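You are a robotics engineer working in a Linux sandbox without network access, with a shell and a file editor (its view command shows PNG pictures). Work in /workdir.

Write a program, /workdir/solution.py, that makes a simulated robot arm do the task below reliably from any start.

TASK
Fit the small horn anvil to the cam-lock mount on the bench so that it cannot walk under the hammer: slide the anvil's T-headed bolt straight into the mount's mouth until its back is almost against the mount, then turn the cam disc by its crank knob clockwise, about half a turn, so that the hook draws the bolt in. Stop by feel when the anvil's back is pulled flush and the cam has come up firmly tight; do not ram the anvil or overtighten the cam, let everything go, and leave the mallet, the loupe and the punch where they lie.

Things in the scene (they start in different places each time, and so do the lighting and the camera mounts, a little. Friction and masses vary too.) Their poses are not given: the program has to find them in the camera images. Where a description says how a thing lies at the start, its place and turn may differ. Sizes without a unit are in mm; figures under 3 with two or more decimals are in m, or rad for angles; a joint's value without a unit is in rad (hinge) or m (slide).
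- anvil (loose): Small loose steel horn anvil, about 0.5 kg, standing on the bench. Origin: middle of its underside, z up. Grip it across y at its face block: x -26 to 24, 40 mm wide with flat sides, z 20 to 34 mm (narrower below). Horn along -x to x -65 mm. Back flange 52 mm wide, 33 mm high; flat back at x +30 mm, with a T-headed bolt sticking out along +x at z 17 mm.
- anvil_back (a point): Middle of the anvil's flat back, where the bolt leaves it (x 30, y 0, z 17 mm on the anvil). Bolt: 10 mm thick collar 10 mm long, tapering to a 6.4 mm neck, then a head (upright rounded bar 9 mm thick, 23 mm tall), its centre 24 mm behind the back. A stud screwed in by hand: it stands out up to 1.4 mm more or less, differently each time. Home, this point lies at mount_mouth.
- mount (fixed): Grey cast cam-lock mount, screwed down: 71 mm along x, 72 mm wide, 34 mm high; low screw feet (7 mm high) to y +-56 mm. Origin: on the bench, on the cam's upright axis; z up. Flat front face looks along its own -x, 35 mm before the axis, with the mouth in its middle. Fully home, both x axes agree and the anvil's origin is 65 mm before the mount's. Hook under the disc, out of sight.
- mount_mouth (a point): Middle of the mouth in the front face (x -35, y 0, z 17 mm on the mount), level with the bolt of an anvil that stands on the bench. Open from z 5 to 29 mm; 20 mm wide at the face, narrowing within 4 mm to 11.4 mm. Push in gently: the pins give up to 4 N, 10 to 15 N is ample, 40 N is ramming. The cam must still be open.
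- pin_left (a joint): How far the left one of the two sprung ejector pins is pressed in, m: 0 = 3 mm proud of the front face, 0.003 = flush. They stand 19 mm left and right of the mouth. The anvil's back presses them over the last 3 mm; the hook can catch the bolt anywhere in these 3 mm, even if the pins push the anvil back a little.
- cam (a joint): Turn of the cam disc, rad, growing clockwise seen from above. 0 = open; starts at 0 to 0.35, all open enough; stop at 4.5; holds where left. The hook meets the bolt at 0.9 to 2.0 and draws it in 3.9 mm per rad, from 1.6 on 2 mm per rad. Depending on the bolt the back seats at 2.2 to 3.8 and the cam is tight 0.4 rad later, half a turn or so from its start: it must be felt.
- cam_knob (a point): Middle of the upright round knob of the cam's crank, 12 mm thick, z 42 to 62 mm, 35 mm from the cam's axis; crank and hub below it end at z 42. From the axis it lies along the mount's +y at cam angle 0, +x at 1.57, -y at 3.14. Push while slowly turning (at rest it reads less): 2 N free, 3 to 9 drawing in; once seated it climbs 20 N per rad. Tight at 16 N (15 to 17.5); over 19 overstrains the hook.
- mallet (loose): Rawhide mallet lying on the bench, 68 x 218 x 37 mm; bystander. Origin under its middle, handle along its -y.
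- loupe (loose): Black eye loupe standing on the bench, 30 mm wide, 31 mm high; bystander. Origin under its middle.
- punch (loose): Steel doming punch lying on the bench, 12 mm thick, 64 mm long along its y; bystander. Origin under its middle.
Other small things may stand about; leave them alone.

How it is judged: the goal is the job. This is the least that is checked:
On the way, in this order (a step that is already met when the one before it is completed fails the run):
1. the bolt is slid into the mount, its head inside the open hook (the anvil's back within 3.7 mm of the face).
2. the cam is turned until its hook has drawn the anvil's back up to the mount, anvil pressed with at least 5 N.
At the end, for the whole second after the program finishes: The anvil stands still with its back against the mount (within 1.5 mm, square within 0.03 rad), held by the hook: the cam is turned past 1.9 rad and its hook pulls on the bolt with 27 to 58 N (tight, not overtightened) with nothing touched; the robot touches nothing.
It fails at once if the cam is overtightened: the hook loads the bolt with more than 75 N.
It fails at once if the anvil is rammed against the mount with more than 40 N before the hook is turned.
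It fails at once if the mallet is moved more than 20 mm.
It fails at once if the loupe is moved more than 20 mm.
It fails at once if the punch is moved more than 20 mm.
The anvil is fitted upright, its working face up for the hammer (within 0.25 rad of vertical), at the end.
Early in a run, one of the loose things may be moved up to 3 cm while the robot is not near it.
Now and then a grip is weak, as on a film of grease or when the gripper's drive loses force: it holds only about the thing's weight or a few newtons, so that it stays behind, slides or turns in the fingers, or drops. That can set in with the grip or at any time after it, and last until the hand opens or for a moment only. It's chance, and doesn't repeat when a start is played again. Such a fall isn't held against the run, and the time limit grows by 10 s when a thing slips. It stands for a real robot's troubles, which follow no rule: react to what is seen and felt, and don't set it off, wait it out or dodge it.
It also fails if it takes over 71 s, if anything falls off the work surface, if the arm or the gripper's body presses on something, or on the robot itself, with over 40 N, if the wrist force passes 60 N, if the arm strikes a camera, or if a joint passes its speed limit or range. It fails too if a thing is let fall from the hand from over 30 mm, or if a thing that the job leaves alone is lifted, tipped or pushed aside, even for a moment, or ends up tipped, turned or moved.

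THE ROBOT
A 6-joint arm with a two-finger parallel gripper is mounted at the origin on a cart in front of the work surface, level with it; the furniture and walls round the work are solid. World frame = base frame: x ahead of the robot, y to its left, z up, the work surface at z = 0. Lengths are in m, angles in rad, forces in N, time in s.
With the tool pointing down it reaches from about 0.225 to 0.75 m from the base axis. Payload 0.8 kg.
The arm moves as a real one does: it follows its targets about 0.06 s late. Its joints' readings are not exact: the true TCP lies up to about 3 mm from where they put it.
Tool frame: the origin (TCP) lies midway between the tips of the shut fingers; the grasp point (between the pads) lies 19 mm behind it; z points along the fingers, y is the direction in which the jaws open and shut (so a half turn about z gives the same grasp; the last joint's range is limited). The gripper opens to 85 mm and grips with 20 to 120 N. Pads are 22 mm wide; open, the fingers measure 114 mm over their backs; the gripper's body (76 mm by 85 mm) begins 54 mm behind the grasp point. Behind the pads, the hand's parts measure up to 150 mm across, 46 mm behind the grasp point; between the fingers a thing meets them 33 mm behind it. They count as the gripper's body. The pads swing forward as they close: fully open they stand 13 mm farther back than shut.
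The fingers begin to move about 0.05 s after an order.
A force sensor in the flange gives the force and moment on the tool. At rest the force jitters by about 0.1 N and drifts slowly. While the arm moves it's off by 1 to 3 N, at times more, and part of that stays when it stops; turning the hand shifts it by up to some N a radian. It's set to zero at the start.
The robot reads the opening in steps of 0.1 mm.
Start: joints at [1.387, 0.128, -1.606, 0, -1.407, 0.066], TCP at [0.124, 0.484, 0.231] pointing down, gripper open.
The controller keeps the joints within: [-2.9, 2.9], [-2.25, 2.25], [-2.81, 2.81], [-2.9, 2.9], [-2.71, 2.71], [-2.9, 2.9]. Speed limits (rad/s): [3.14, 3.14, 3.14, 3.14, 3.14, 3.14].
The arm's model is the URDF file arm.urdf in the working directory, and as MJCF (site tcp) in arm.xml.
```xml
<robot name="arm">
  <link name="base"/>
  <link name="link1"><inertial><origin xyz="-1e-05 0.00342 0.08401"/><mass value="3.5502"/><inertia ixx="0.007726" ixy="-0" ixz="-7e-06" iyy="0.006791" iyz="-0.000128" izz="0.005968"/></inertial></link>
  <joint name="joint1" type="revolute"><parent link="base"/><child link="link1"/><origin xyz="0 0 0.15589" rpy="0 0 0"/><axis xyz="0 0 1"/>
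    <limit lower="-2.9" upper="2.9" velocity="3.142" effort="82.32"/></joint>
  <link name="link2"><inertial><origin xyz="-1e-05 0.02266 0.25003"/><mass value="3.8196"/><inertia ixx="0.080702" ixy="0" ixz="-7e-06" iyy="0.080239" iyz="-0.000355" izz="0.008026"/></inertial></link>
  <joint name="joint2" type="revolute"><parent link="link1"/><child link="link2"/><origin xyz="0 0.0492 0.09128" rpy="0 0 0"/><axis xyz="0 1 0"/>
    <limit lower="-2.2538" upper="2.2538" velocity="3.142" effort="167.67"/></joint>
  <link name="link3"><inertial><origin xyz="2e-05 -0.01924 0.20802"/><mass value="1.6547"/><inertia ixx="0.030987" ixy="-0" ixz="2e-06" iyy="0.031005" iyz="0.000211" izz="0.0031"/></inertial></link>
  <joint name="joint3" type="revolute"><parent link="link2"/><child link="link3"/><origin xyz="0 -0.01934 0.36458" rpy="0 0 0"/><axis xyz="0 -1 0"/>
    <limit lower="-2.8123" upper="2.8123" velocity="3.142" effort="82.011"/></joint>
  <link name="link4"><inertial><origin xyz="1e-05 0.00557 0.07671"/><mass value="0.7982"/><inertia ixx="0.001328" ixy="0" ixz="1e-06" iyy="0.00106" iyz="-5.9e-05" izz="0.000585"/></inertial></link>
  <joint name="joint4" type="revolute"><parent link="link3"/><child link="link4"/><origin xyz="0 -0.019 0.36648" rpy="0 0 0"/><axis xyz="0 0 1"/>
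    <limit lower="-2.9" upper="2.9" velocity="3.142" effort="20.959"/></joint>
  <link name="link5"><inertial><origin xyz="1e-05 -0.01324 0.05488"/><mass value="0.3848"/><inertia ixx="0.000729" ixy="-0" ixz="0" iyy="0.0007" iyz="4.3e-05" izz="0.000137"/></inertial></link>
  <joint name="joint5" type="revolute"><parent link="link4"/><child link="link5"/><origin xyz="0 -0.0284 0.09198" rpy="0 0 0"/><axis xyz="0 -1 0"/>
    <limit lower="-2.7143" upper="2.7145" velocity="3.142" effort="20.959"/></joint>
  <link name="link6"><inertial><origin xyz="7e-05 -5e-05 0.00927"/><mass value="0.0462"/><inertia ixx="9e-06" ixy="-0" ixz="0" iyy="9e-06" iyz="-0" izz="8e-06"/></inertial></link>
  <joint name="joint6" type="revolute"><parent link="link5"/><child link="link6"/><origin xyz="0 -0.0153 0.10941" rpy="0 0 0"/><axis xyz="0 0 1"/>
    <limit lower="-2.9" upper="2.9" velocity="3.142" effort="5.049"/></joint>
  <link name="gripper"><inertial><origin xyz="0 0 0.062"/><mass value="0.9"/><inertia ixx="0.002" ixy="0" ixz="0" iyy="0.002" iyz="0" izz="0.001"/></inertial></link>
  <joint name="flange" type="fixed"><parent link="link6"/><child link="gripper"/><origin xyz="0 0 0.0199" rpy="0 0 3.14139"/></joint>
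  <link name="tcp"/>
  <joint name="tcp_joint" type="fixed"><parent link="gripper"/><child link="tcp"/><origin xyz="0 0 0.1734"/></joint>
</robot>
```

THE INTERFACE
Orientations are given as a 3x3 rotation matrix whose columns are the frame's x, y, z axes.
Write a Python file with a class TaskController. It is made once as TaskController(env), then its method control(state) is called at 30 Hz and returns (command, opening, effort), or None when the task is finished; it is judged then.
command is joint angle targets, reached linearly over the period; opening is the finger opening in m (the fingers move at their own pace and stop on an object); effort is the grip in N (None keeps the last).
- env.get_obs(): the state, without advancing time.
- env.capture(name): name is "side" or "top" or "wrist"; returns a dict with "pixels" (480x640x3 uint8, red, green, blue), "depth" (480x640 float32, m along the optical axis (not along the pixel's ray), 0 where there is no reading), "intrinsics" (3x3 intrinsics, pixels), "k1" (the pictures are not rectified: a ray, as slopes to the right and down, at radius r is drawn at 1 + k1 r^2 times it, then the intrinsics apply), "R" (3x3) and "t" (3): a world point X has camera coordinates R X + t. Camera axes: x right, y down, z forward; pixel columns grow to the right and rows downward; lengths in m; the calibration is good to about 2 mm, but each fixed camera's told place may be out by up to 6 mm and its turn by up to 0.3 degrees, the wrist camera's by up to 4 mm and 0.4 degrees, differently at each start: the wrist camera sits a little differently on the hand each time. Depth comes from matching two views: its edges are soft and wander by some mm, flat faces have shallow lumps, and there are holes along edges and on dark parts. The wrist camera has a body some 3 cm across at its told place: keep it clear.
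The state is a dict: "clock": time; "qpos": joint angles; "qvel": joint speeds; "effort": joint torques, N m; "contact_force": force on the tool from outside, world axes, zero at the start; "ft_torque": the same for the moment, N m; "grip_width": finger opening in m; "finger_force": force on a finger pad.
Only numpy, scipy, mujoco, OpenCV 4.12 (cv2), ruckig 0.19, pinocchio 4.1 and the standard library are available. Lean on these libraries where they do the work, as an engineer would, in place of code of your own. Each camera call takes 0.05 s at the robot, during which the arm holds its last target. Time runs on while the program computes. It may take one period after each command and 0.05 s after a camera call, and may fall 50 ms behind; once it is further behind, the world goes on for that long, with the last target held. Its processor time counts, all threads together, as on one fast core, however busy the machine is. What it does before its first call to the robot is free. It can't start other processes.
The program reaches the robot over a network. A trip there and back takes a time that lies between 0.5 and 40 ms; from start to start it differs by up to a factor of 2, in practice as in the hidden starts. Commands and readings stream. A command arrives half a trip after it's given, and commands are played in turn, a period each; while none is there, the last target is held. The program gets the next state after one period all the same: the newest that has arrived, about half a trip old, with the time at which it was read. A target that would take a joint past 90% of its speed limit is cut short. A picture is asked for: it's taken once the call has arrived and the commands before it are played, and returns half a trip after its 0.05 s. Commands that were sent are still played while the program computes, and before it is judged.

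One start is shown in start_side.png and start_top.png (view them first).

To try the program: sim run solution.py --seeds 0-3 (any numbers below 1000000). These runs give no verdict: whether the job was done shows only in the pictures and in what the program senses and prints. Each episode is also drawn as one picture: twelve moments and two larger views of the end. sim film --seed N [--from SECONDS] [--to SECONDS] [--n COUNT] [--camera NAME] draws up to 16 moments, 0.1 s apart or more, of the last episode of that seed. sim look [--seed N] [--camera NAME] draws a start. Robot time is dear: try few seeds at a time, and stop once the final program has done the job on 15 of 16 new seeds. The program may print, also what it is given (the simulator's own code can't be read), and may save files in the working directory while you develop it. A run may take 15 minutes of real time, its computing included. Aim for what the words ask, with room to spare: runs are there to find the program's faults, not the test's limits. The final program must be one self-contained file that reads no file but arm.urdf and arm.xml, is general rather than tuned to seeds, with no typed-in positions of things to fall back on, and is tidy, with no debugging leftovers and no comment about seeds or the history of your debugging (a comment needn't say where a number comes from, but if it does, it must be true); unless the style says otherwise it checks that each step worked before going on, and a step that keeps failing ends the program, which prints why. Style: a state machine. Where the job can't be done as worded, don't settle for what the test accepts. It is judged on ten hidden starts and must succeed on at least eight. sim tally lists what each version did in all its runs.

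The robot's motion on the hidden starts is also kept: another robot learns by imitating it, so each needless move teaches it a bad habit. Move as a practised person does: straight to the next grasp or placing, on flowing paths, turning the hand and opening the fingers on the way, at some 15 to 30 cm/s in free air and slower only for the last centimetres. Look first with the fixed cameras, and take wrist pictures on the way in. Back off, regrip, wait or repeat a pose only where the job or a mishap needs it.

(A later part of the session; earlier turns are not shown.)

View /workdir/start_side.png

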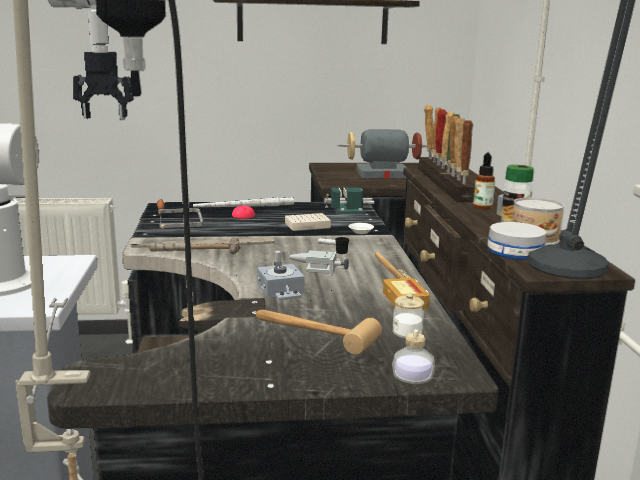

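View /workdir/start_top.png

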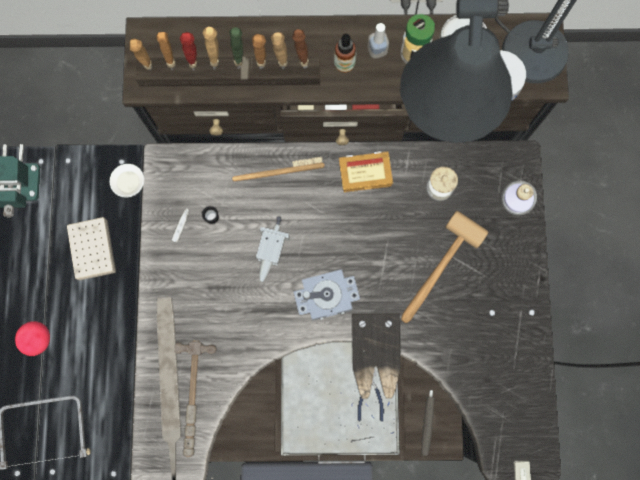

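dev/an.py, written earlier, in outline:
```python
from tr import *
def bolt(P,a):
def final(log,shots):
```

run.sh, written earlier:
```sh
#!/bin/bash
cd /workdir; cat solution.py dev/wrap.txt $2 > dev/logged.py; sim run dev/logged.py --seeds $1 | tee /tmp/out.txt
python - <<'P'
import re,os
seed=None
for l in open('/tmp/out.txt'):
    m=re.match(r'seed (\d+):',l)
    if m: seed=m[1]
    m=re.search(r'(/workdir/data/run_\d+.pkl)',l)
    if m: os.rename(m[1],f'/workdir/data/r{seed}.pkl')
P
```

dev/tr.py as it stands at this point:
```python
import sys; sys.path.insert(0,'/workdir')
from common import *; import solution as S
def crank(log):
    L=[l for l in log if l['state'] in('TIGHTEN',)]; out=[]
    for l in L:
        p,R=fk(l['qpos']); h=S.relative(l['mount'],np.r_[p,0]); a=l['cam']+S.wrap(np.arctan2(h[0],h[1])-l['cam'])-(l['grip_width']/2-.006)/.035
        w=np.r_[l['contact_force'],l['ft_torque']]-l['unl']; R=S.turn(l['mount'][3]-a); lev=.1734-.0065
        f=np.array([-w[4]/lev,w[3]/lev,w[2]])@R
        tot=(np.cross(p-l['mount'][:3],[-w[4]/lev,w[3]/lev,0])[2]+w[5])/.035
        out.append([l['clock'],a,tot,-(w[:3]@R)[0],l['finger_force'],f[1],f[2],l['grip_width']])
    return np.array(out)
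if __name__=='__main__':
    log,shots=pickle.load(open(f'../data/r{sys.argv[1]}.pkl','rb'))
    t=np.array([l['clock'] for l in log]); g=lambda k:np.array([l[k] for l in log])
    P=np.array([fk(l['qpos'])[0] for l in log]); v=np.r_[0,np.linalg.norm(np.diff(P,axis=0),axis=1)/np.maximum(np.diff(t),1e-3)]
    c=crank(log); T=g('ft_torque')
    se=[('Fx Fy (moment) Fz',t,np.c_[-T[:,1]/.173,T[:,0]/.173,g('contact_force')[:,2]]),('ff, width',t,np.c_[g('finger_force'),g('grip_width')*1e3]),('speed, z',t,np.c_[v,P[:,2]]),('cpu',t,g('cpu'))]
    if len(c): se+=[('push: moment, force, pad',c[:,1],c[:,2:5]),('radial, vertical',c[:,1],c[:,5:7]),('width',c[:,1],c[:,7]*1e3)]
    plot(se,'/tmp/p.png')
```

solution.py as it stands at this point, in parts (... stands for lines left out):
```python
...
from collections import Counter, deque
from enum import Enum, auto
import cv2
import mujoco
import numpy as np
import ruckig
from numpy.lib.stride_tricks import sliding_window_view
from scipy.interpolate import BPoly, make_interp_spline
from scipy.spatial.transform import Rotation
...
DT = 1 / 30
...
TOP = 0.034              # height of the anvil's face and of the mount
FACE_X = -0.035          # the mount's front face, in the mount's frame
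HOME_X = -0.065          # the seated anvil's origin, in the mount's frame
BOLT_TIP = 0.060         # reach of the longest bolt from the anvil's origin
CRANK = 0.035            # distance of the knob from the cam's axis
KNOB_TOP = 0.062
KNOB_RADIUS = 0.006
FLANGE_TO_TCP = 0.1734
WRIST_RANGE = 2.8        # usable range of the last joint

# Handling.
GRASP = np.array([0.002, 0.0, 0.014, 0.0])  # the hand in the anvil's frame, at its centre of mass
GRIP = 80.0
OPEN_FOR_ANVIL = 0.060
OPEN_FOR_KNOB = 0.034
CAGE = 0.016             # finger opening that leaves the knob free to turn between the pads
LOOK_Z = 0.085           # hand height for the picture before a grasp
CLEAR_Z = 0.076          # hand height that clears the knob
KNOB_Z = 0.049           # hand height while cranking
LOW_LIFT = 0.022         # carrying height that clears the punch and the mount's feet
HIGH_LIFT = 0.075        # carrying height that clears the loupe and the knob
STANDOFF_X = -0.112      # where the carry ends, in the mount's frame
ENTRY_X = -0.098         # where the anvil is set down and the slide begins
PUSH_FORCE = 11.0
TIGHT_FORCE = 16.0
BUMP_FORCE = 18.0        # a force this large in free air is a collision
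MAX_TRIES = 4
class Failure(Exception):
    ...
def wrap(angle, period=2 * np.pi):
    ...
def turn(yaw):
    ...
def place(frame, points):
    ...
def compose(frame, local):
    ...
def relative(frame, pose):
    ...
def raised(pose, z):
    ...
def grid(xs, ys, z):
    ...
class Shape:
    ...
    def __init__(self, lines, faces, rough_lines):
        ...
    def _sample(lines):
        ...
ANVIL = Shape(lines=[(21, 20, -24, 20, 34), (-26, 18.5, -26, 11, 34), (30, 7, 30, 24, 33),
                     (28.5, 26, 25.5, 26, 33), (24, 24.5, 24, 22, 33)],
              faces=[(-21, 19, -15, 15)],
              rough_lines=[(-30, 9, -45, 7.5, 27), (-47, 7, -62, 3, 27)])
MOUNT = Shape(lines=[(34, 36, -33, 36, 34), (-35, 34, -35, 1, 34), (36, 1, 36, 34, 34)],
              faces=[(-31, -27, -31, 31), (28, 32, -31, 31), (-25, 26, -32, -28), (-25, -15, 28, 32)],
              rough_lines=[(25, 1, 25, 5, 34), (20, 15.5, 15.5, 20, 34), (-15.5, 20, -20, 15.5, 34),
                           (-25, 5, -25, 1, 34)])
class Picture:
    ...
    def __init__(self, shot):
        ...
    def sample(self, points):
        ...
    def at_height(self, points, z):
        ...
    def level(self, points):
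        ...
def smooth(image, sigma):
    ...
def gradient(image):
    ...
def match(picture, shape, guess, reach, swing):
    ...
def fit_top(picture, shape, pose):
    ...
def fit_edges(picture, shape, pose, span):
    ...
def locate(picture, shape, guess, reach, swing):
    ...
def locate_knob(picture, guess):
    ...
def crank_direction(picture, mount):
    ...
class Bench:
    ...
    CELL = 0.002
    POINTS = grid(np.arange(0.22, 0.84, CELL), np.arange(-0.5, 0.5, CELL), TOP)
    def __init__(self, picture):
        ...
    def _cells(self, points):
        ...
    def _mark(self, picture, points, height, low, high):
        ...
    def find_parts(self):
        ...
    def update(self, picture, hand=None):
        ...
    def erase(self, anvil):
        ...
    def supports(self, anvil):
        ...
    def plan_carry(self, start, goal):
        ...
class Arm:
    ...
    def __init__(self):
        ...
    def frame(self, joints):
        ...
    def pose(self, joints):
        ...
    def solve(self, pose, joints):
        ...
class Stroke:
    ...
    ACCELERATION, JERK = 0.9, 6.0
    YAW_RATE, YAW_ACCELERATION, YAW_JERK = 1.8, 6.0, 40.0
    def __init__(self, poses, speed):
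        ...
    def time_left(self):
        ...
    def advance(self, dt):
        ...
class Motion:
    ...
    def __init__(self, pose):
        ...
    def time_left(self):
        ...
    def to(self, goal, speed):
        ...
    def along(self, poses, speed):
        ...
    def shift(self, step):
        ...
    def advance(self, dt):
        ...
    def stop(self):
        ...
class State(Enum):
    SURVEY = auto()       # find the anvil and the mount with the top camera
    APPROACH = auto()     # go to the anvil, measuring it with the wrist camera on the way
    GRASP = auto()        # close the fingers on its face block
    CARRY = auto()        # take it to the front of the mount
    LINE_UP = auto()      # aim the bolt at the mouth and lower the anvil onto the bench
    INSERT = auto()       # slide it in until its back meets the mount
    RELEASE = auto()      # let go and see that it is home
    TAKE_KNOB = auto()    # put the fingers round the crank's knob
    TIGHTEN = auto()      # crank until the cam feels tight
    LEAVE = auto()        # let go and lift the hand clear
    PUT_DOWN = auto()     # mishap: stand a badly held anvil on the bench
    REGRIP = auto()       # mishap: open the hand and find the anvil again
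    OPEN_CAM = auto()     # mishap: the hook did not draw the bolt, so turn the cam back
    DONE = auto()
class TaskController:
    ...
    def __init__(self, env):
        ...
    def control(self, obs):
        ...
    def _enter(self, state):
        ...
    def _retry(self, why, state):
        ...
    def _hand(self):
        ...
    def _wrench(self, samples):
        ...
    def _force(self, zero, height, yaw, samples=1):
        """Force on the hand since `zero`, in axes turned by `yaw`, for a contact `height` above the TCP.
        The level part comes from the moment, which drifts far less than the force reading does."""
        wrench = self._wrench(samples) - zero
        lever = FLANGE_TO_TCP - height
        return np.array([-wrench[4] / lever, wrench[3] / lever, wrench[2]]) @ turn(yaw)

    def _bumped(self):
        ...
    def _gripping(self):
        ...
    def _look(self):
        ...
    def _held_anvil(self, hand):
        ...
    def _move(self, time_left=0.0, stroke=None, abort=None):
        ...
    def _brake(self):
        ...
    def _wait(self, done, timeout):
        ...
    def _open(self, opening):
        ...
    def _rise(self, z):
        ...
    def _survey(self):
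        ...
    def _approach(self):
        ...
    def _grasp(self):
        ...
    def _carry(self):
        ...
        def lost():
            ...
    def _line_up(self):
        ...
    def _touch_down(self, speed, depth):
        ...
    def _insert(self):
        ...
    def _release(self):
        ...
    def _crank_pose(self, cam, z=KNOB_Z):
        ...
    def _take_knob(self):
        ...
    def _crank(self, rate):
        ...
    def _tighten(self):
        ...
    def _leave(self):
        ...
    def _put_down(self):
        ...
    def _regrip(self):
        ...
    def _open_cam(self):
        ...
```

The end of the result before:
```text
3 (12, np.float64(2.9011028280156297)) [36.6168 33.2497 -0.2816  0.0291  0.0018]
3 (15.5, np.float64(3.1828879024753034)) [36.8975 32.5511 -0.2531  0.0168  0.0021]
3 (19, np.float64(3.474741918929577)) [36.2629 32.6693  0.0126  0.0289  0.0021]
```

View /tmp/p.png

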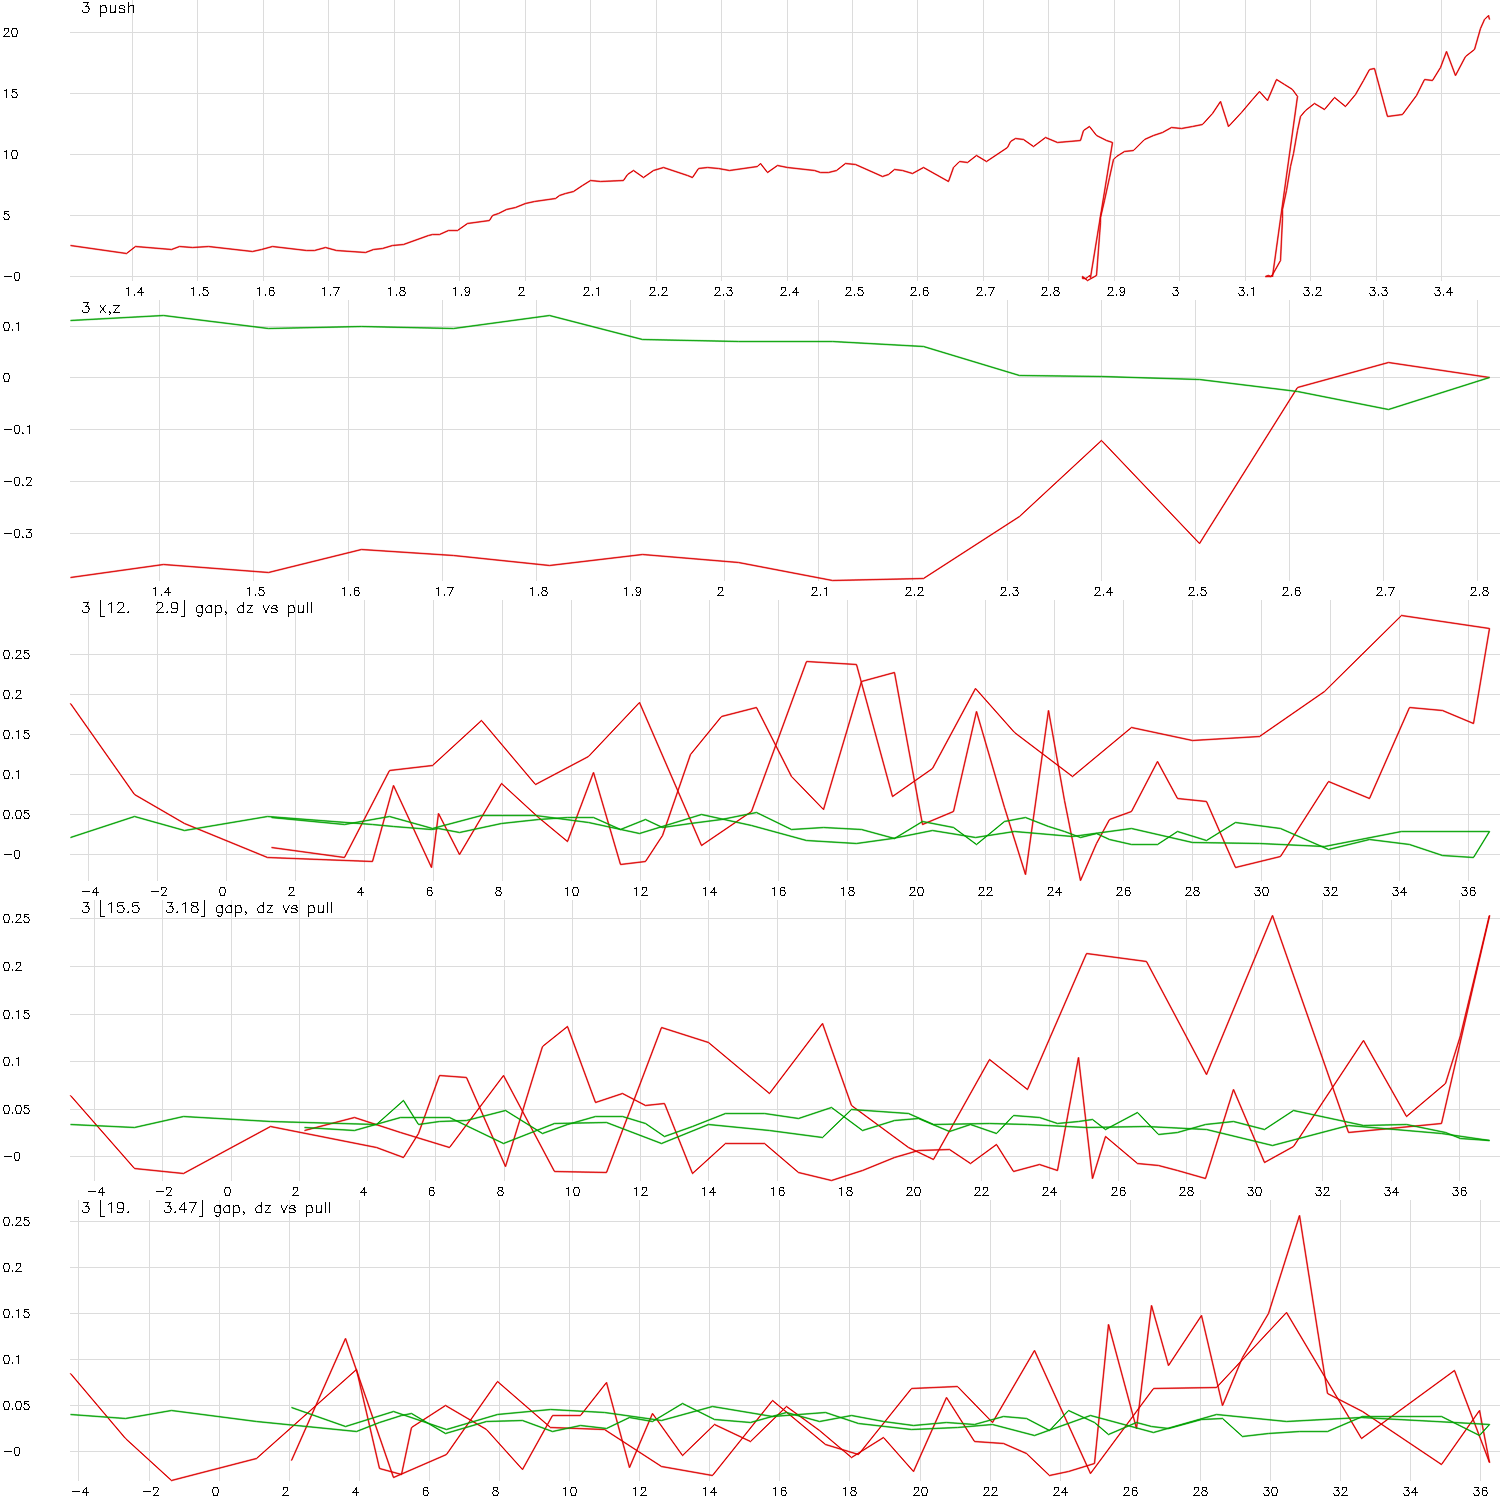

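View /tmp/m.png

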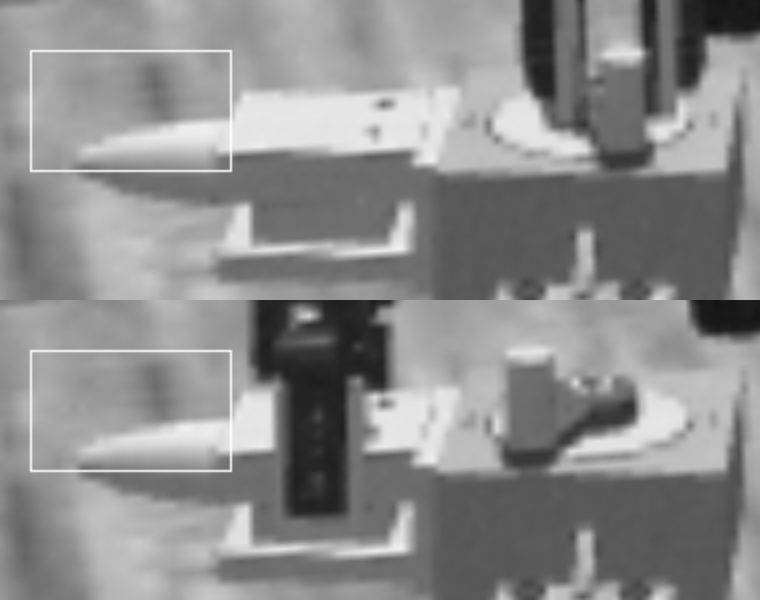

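```bash
cd /workdir/dev; cat > pull2.py <<'E'
from an import *
se=[]
def track(ref,im,mask):
    a=cv2.GaussianBlur(ref.astype(np.float32),(0,0),2); b=cv2.GaussianBlur(im.astype(np.float32),(0,0),2); m=(a+b)/2
    gx=np.gradient(m,axis=1);gy=np.gradient(m,axis=0); k=mask>0
    p=np.linalg.lstsq(np.c_[gx[k],gy[k],m[k],np.ones(k.sum())],(a-b)[k],rcond=None)[0]; return p[0]*.5
for s in sys.argv[1:]:
    log,shots=pickle.load(open(f'../data/r{s}.pkl','rb')); c=crank(log)
    sd=[x for x in shots if x[0]=='SIDE']; ref=sd[-1][3]
    masks=[]
    for r0,r1,c0,c1 in ((100,140,103,132),(100,130,190,211),(48,75,105,124),(72,95,30,60)):
        mask=np.zeros(ref.shape,np.uint8); mask[r0:r1,c0:c1]=1; masks.append(mask)
    se.append((s+' x',[x[1] for x in sd],[[track(ref,x[3],m) for m in masks] for x in sd]))
    for x in shots:
        if x[0]!='PULL': continue
        r=np.mean([y[3] for y in x[3][:4]],axis=0)
        o=np.array([(f[0],*[-track(r,im,m) for m in masks]) for f,f2,sg,im,e in x[3]])
        se.append((f'{s} {np.round(x[1],2)} gap vs pull',o[:,0],o[:,1:]))
plot(se,'/tmp/p.png',H=350)
E
python pull2.py 3
```

View /tmp/p.png

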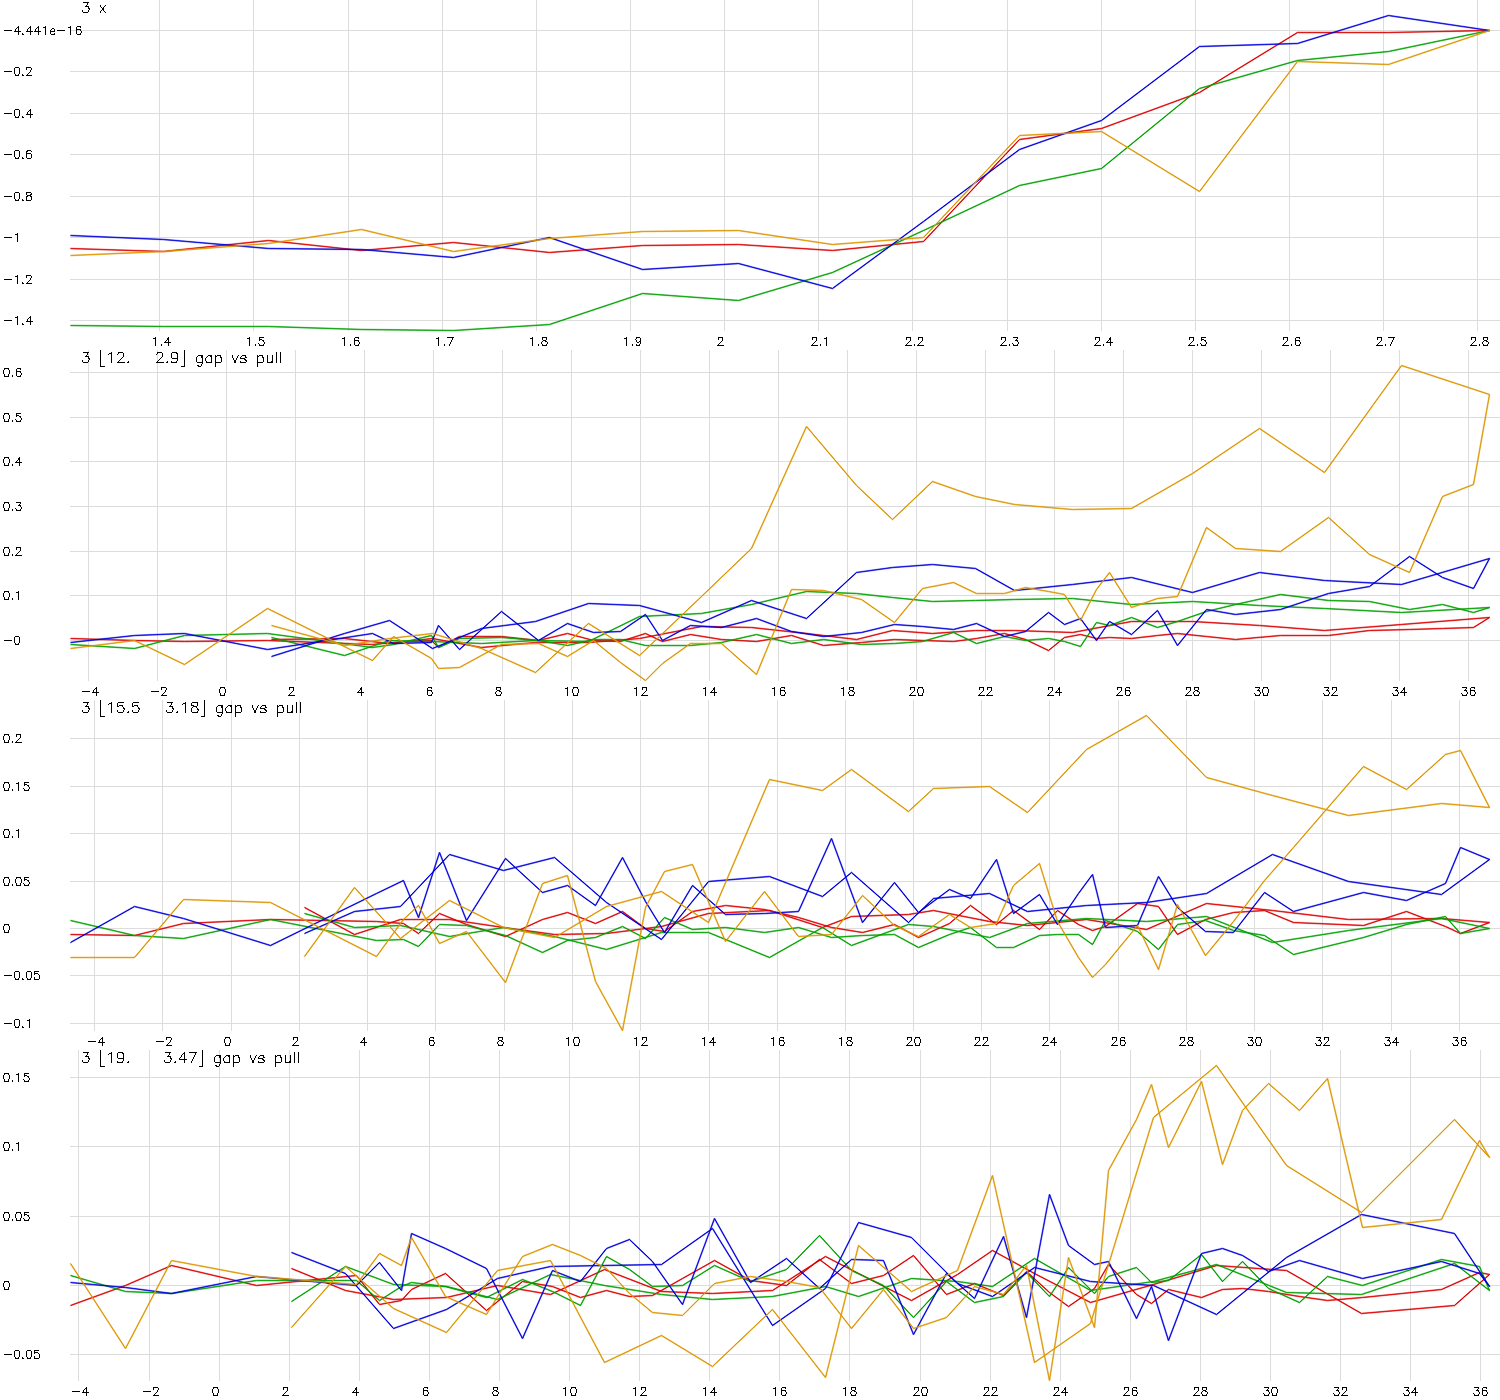

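```bash
cd /workdir/dev; python - <<'E'
from an import *
for s in ('2b','3b','2c','3c'):
    log,shots=pickle.load(open(f'../data/r{s}.pkl','rb')); i=[k for k,l in enumerate(log) if l['state']=='LEAVE'][0]
    W=np.array([np.r_[l['contact_force'],l['ft_torque'],l['finger_force']] for l in log])
    d=W[i-10:i].mean(0)-W[i+5:i+8].mean(0); p,R=fk(log[i]['qpos']); f=d[:3]@R; m=d[3:6]@R
    w=[l['contact_force'][2] for l in log if l['state']=='CARRY'][8:]
    print(s,'tool F',f,'M',m,'2ff',2*d[6],'lever',(-m[0]+np.sign(-f[1])*.008*f[2]*1)/f[1],-m[0]/f[1],'weight',np.mean(w))
E
```

```text
2b tool F [ -3.2985 -12.1171   3.649 ] M [ 2.2546 -0.5387 -0.048 ] 2ff 12.219404339790344 lever 0.18365739031760317 0.1860665196389483 weight -5.463172029531874
3b tool F [ 0.1136 -9.8768  4.7453] M [ 1.8441 -0.1302 -0.02  ] 2ff 10.08947029709816 lever 0.1828643006753986 0.18670784571285687 weight -6.476588114406155
2c tool F [  2.0651 -11.6887  -2.0846] M [2.0229 0.3847 0.0172] 2ff 10.856910735368729 lever 0.17449058534950188 0.17306382003357165 weight -5.463172029531874
3c tool F [ -1.1498 -15.2209   1.9148] M [ 2.7507 -0.2103 -0.0155] 2ff 14.729826126247644 lever 0.17971573130269358 0.18072215820969809 weight -6.392776418910638
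```

```bash
cd /workdir; sed -i 's/^FLANGE_TO_TCP = 0.1734/SENSOR_TO_TCP = 0.193     # from the point the moment is read about; measured against the force reading/; s/FLANGE_TO_TCP/SENSOR_TO_TCP/' solution.py; sed -i 's/lev=.1734-.0065/lev=.193-.0065/' dev/tr.py
python - <<'E'
s=open('/workdir/dev/pull.txt').read()
s=s.replace("im=_side(self); o=","im=Picture(self.env.env.capture('wrist')).sample(X)[0].mean(2).astype(np.uint8); o=")
s=s.replace("@ax/.16","@ax/.177").replace("f[0]>47 or np.linalg.norm(self.wrenches[-1][:3])>50 or i>130","f[0]>50 or np.linalg.norm(self.wrenches[-1][:3])>52 or i>130")
s=s.replace("(.004 if sgn<0 else .007)","(.008 if sgn<0 else .012)").replace("LIMITS=(12,15.5,19)","LIMITS=(11.5,14.5)")
s=s.replace("            if angle>nxt and n==0: nxt+=.1; self.shots.append(('SIDE',angle,0,_side(self)))\n","").replace("[1.2, 0.5]","[1.2, 0.45]")
open('/workdir/dev/pull.txt','w').write(s)
E
dev/run.sh 2-4 dev/pull.txt; cd dev; cat > pull3.py <<'E'
from an import *
se=[]
R=lambda x:int((x+100)/.2); C=lambda y:int((y+40)/.2)
def gaps(ref,ims):
    ref=ref.astype(np.float32); rr,cc=np.mgrid[:ref.shape[0],:ref.shape[1]]; x=rr*.2-100;y=cc*.2-40
    mm=(x>-33)&(x<33)&(np.hypot(x,y)>19)&~((y<-8)&(x>-33)&(x<12)&(abs(y)>0)&(np.hypot(x,y)>12))&(abs(y)<38.5)
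    am=(x>-58)&(x<-48)&(abs(y)<15); out=[]; H=np.eye(3,dtype=np.float32)
    for im in ims:
        im=im.astype(np.float32)
        _,H=cv2.findTransformECC(ref,im,H,cv2.MOTION_HOMOGRAPHY,(3,40,1e-7),mm.astype(np.uint8),5)
        w=cv2.warpPerspective(im,H,ref.shape[::-1],flags=cv2.INTER_LINEAR|cv2.WARP_INVERSE_MAP)
        def cen(x0,x1,y0,y1):
            p=w[R(x0):R(x1),C(y0):C(y1)]; p=np.maximum(np.median(p)*.8+p.min()*.2-p,0); return x0+.2*(p.sum(1)@np.arange(len(p)))/p.sum()
        out.append(cen(-33.3,-27,-4,4)-(cen(-58,-48,6,15)+cen(-58,-48,-15,-6))/2)
    return np.array(out)
for s in sys.argv[1:]:
    log,shots=pickle.load(open(f'../data/r{s}.pkl','rb')); c=crank(log); k=c[:,1]>1.3
    se.append((s+' push',c[k,1],c[k,2])); print(s,'weight',np.mean([l['contact_force'][2] for l in log if l['state']=='CARRY'][8:]))
    for x in shots:
        if x[0]!='PULL': continue
        g=gaps(x[3][2][3],[y[3] for y in x[3]]); se.append((f'{s} {np.round(x[1],2)} gap vs pull',[y[1][0] for y in x[3]],g))
plot(se,'/tmp/p.png',H=min(300,1900//len(se)))
E
python pull3.py 2 3 4
```

View /tmp/p.png

```text
seed 2: ran (50.55 s)
  peaks (forces smoothed over 0.04 s; joint_speed as a share of its limit): {'wrist_N': 51.92, 'joint_speed': 0.55}
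  printed:
      after release [-6.6679e+01  2.3200e-01 -5.0600e-01 -7.0000e-03] cam 0.246 hold [ 2.2940e+00 -3.4300e-01  1.3173e+01  4.0000e-03]
     APPROACH@0.0 GRASP@3.3 CARRY@3.5 LINE_UP@5.0 INSERT@6.0 RELEASE@9.7 TAKE_KNOB@9.8 TIGHTEN@11.9 DONE@49.1
    /workdir/data/run_139812505.pkl
seed 3: ran (45.05 s)
  peaks (forces smoothed over 0.04 s; joint_speed as a share of its limit): {'wrist_N': 51.83, 'joint_speed': 0.55}
  printed:
      after release [-6.665e+01  3.040e-01 -2.700e-01  5.000e-03] cam 0.2 hold [ 1.8050e+00  2.0000e-01  1.1548e+01 -6.0000e-03]
     APPROACH@0.0 GRASP@3.5 CARRY@3.7 LINE_UP@4.8 INSERT@5.8 RELEASE@8.1 TAKE_KNOB@8.2 TIGHTEN@10.4 DONE@43.6
    /workdir/data/run_964766188.pkl
seed 4: ran (50.11 s)
  peaks (forces smoothed over 0.04 s; joint_speed as a share of its limit): {'wrist_N': 51.84, 'joint_speed': 0.54}
  printed:
    4.0 s, CARRY: the grip gave way; going to PUT_DOWN
      after release [-6.6365e+01  6.9200e-01 -3.0200e-01 -4.0000e-03] cam 0.311 hold [ 1.8060e+00  1.6600e-01  1.4444e+01 -6.0000e-03]
     APPROACH@0.0 GRASP@3.3 CARRY@3.6 PUT_DOWN@4.0 REGRIP@4.0 APPROACH@4.6 GRASP@5.7 CARRY@5.9 LINE_UP@7.8 INSERT@8.9 RELEASE@11.3 TAKE_KNOB@11.5 TIGHTEN@13.6 DONE@48.7
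    /workdir/data/run_994455241.pkl
seed 2 drawn, picture: /workdir/pics/film_18_2.png
seed 3 drawn, picture: /workdir/pics/film_18_3.png
seed 4 drawn, picture: /workdir/pics/film_18_4.png
3 run
2 weight -5.463172029531874
3 weight -6.392776418910638
4 weight -5.385576521445346
```

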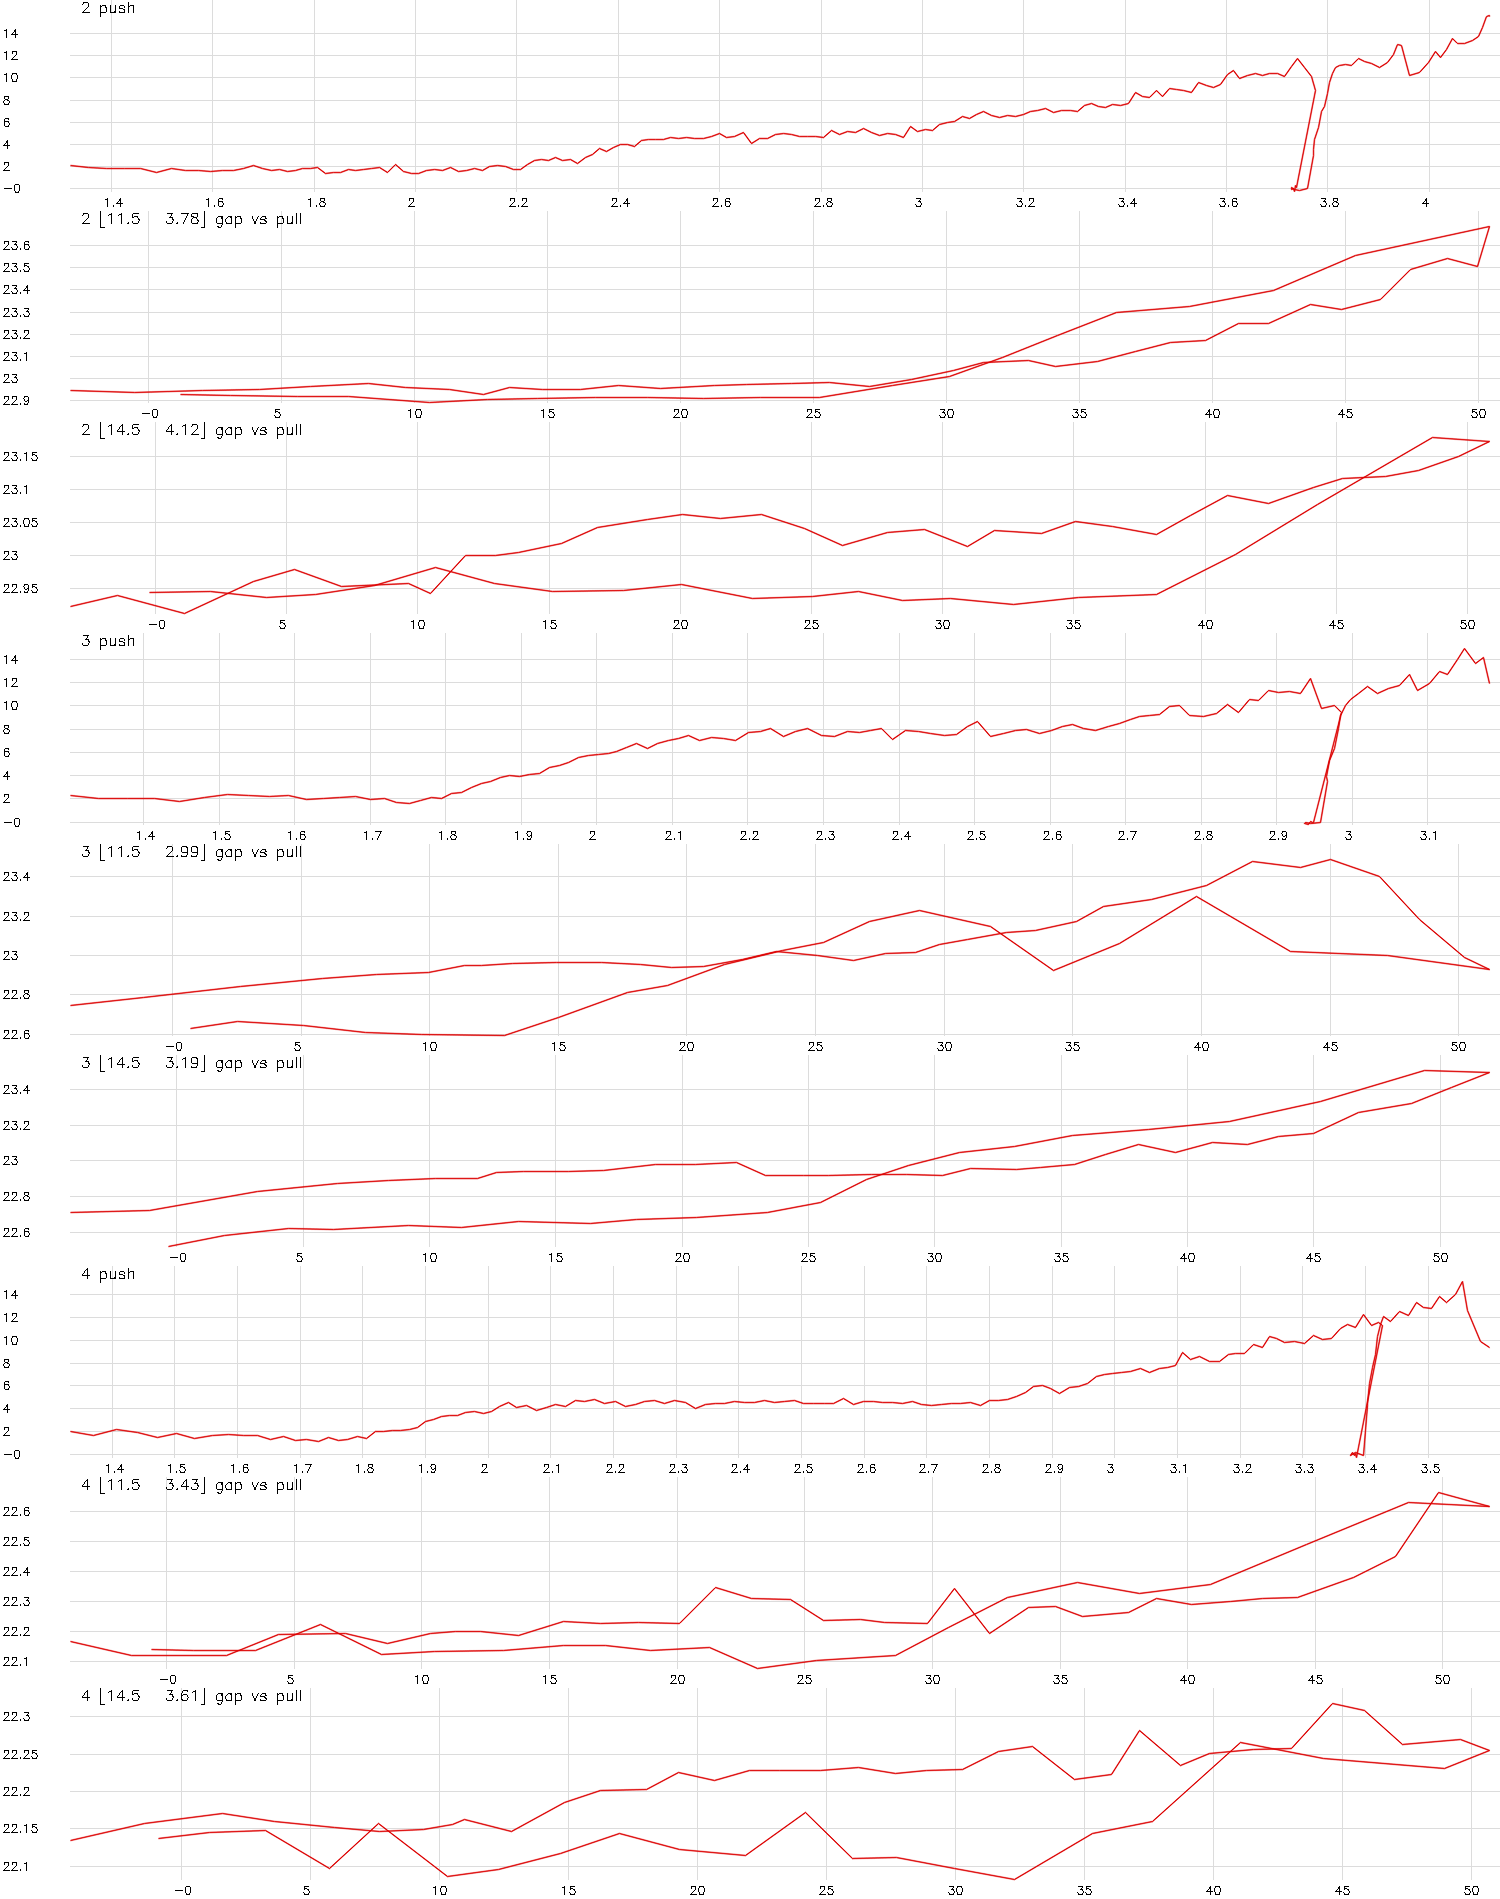

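```bash
cd /workdir/dev; python - <<'E'
from an import *
for s,t0,t1 in (('4',3.4,4.5),):
    log,shots=pickle.load(open(f'../data/r{s}.pkl','rb'))
    for l in log:
        if t0<l['clock']<t1: print(f"{l['clock']:.2f} {l['state']:9s} z {fk(l['qpos'])[0][2]*1e3:.1f} w {l['grip_width']*1e3:.1f} ff {l['finger_force']:.1f}",l['contact_force'].round(1),l['ft_torque'].round(2))
log,shots=pickle.load(open(f'../data/r2.pkl','rb'))
for l in log[::3]:
    if 5.8<l['clock']<10: print(f"{l['clock']:.2f} {l['state']:9s}",(S.relative(l['mount'],np.r_[fk(l['qpos'])[0],0])[:3]*1e3).round(1),f"w {l['grip_width']*1e3:.1f} ff {l['finger_force']:.1f}",l['contact_force'].round(1),l['ft_torque'].round(2))
E
```

```text
3.47 GRASP     z 13.1 w 50.5 ff 0.0 [3.2 5.2 0.6] [ 0.15 -0.09 -0.06]
3.50 GRASP     z 13.2 w 45.6 ff 0.0 [3.2 5.3 0.5] [ 0.16 -0.1  -0.06]
3.53 GRASP     z 13.4 w 40.6 ff 4.9 [-3.  -2.2  8.1] [-1.42  0.93 -0.09]
3.57 CARRY     z 13.8 w 38.5 ff 82.1 [4.4 5.5 1.7] [ 0.2  -0.44 -0.07]
3.60 CARRY     z 13.9 w 38.5 ff 81.1 [ 2.   4.4 -2. ] [ 0.    0.16 -0.05]
3.63 CARRY     z 13.8 w 38.5 ff 81.1 [ 1.6  4.3 -1.3] [ 0.06  0.18 -0.05]
3.67 CARRY     z 13.8 w 38.5 ff 81.1 [ 1.4  4.6 -1.4] [ 0.05  0.18 -0.06]
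3.70 CARRY     z 13.8 w 38.5 ff 81.0 [ 2.   4.7 -3.1] [ 0.06  0.09 -0.05]
3.73 CARRY     z 14.1 w 38.5 ff 80.5 [ 3.   5.3 -5.5] [ 0.18 -0.12 -0.06]
3.77 CARRY     z 14.7 w 38.5 ff 78.8 [ 3.4  6.2 -6.2] [ 0.24 -0.19 -0.07]
3.80 CARRY     z 16.3 w 39.4 ff 27.8 [ 2.7  6.1 -3.3] [ 0.43 -0.27 -0.07]
3.83 CARRY     z 19.0 w 39.7 ff 17.4 [ 2.6  6.2 -2.1] [ 0.34 -0.16 -0.07]
3.87 CARRY     z 22.5 w 39.7 ff 14.4 [ 1.8  4.4 -1.9] [ 0.06 -0.02 -0.06]
3.90 CARRY     z 26.1 w 39.7 ff 12.3 [ 0.7  3.8 -2.3] [-0.15  0.11 -0.06]
3.93 CARRY     z 29.4 w 39.7 ff 10.0 [ 0.8  2.6 -0.2] [-0.28  0.21 -0.06]
3.97 CARRY     z 31.8 w 39.7 ff 7.3 [ 0.4  2.1 -0.4] [-0.34  0.25 -0.05]
4.00 PUT_DOWN  z 33.4 w 39.5 ff 6.2 [ 0.5  1.9 -0.4] [-0.37  0.25 -0.04]
4.03 REGRIP    z 34.2 w 37.9 ff 7.5 [-3.4 -2.8  6.3] [-1.16  0.79 -0.05]
4.07 REGRIP    z 35.1 w 32.7 ff 11.2 [-2.4  0.2 14. ] [-0.68  0.55 -0.05]
4.10 REGRIP    z 36.5 w 29.2 ff 2.6 [4.  5.8 5.6] [ 0.27 -0.24 -0.05]
4.13 REGRIP    z 36.6 w 33.5 ff 2.2 [ 1.8  2.7 -0.6] [-0.47  0.23 -0.06]
4.17 REGRIP    z 36.1 w 38.3 ff 1.2 [ 0.4  1.8 -0.5] [-0.28  0.15 -0.05]
4.20 REGRIP    z 35.6 w 43.3 ff 0.0 [2.3 4.9 0.1] [ 0.16 -0.07 -0.06]
4.23 REGRIP    z 35.1 w 48.2 ff 0.0 [2.7 4.8 0.2] [ 0.15 -0.07 -0.06]
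4.27 REGRIP    z 34.8 w 53.2 ff 0.0 [ 2.5  4.6 -0.3] [ 0.15 -0.08 -0.06]
4.30 REGRIP    z 34.5 w 58.0 ff 0.0 [ 2.4  4.5 -0.4] [ 0.13 -0.08 -0.05]
4.33 REGRIP    z 34.2 w 59.8 ff 0.0 [ 2.7  4.9 -0.2] [ 0.13 -0.08 -0.05]
4.37 REGRIP    z 34.1 w 60.0 ff 0.0 [ 2.6  4.4 -0.2] [ 0.13 -0.08 -0.05]
4.40 REGRIP    z 34.0 w 60.0 ff 0.0 [2.5 4.7 0.3] [ 0.13 -0.07 -0.05]
4.43 REGRIP    z 34.1 w 60.0 ff 0.0 [ 2.9  4.7 -0.3] [ 0.15 -0.1  -0.06]
4.47 REGRIP    z 34.6 w 60.0 ff 0.0 [ 2.5  5.2 -0.8] [ 0.15 -0.09 -0.06]
5.90 LINE_UP   [-95.   -0.3  13.3] w 38.3 ff 80.8 [-2. -1. -5.] [-0.01 -0.01 -0.03]
6.00 INSERT    [-94.9  -0.4  12.6] w 38.3 ff 81.8 [-3.3 -1.   2.6] [ 0.1   0.33 -0.02]
6.10 INSERT    [-94.9  -0.4  12.6] w 38.3 ff 80.9 [-2.4 -0.8 -3.5] [ 0.01  0.16 -0.01]
6.20 INSERT    [-94.2  -0.4  12.6] w 38.3 ff 81.2 [-3.7 -1.2 -1.4] [0.02 0.43 0.01]
6.30 INSERT    [-90.6  -0.6  12.6] w 38.3 ff 81.2 [-2.5 -2.2 -2.3] [0.05 0.36 0.02]
6.40 INSERT    [-87.5  -0.8  12.6] w 38.3 ff 81.2 [-4.6 -1.7 -1. ] [0.04 0.46 0.01]
6.50 INSERT    [-84.5  -0.9  12.6] w 38.3 ff 81.2 [-4.9 -2.2 -1.7] [ 0.02  0.44 -0.01]
6.60 INSERT    [-81.5  -0.9  12.6] w 38.3 ff 81.2 [-4.9 -2.1 -1.5] [-0.01  0.43 -0.  ]
6.70 INSERT    [-78.4  -0.7  12.6] w 38.3 ff 81.2 [-3.5 -1.8 -1.9] [-0.    0.42  0.01]
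6.80 INSERT    [-75.4  -0.5  12.6] w 38.3 ff 81.2 [-3.  -1.7 -1.9] [-0.01  0.42  0.02]
6.90 INSERT    [-72.4  -0.4  12.6] w 38.3 ff 81.2 [-3.9 -1.5 -1.6] [0.01 0.41 0.  ]
7.00 INSERT    [-69.4  -0.3  12.7] w 38.3 ff 81.2 [-3.5 -1.7 -1.6] [ 0.01  0.36 -0.  ]
7.10 INSERT    [-67.   -0.3  12.7] w 38.3 ff 81.2 [-4.2 -1.7 -1.8] [0.02 0.35 0.  ]
7.20 INSERT    [-65.9  -0.3  12.7] w 38.3 ff 81.2 [-4.2 -1.6 -1.6] [ 0.02  0.36 -0.02]
7.30 INSERT    [-65.6  -0.2  12.7] w 38.3 ff 81.2 [-6.  -1.6 -0.7] [-0.02  0.62 -0.02]
7.40 INSERT    [-65.2  -0.3  12.7] w 38.3 ff 81.3 [-6.8 -1.3 -0.5] [-0.02  0.74  0.01]
7.50 INSERT    [-64.3  -0.2  12.7] w 38.3 ff 81.3 [-7.2 -1.5 -0.8] [-0.03  0.83 -0.01]
7.60 INSERT    [-63.4  -0.2  12.7] w 38.3 ff 81.3 [-7.4 -1.6 -0.7] [-0.03  0.89 -0.  ]
7.70 INSERT    [-62.8  -0.2  12.7] w 38.3 ff 81.3 [-7.6 -1.6 -1.2] [-0.03  0.98  0.  ]
7.80 INSERT    [-62.7  -0.2  12.7] w 38.3 ff 81.6 [-10.5  -2.1   1.1] [-0.09  1.41 -0.01]
7.90 INSERT    [-62.3  -0.2  12.7] w 38.3 ff 81.6 [-11.6  -2.2   0.9] [-0.12  1.53 -0.01]
8.00 INSERT    [-61.7  -0.2  12.7] w 38.3 ff 81.5 [-10.7  -2.6   1.2] [-0.14  1.56 -0.01]
8.10 INSERT    [-61.   -0.2  12.7] w 38.3 ff 81.4 [-10.7  -2.4   1.6] [-0.15  1.54 -0.02]
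8.20 INSERT    [-60.3  -0.2  12.8] w 38.3 ff 81.3 [-10.8  -2.    1. ] [-0.15  1.56 -0.02]
8.30 INSERT    [-59.5  -0.2  12.8] w 38.3 ff 81.1 [-11.3  -1.8   0.6] [-0.15  1.56 -0.02]
8.40 INSERT    [-58.8  -0.2  12.9] w 38.3 ff 81.0 [-10.9  -2.    0.4] [-0.16  1.56 -0.02]
8.50 INSERT    [-58.   -0.2  13. ] w 38.3 ff 80.8 [-10.4  -2.4   0. ] [-0.15  1.56 -0.  ]
8.60 INSERT    [-57.2  -0.2  13. ] w 38.3 ff 80.5 [-10.7  -2.6  -0.1] [-0.14  1.56 -0.01]
8.70 INSERT    [-56.4  -0.2  13.1] w 38.3 ff 80.3 [-10.9  -2.6   0.1] [-0.14  1.55 -0.02]
8.80 INSERT    [-55.6  -0.2  13.2] w 38.3 ff 80.2 [-10.5  -2.8  -0. ] [-0.14  1.56 -0.  ]
8.90 INSERT    [-54.8  -0.2  13.3] w 38.3 ff 80.2 [-10.1  -2.2  -0.2] [-0.15  1.56  0.  ]
9.00 INSERT    [-53.9  -0.2  13.4] w 38.3 ff 80.1 [-10.3  -2.2  -0.1] [-0.15  1.56 -0.01]
9.10 INSERT    [-53.1  -0.2  13.5] w 38.3 ff 80.1 [-10.5  -1.9   0.2] [-0.15  1.54 -0.02]
9.20 INSERT    [-52.5  -0.2  13.5] w 38.3 ff 80.1 [-12.8  -2.6   1.2] [-0.17  1.88 -0.02]
9.30 INSERT    [-52.5  -0.2  13.5] w 38.3 ff 80.3 [-14.4  -3.    2.1] [-0.22  2.13 -0.04]
9.40 INSERT    [-52.5  -0.2  13.5] w 38.3 ff 80.3 [-15.1  -2.7   2.9] [-0.23  2.21 -0.03]
9.50 INSERT    [-52.5  -0.2  13.5] w 38.3 ff 80.1 [-10.6  -2.6   0.2] [-0.18  1.47 -0.04]
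9.60 INSERT    [-52.5  -0.2  13.6] w 38.3 ff 80.7 [-4.8 -2.5 -4.8] [-0.11  0.45 -0.04]
9.70 RELEASE   [-53.3  -0.2  13.6] w 38.3 ff 80.8 [-4.5 -2.6 -5.7] [-0.24  0.47 -0.05]
9.80 RELEASE   [-52.4  -0.2  14.4] w 47.8 ff 2.3 [-5.8 -2.1 -0.6] [-0.14  0.77 -0.02]
9.96 TAKE_KNOB [-51.8  -0.1  15.6] w 60.0 ff 0.0 [-1.9 -1.4 -1.1] [ 0.03 -0.02 -0.03]
```

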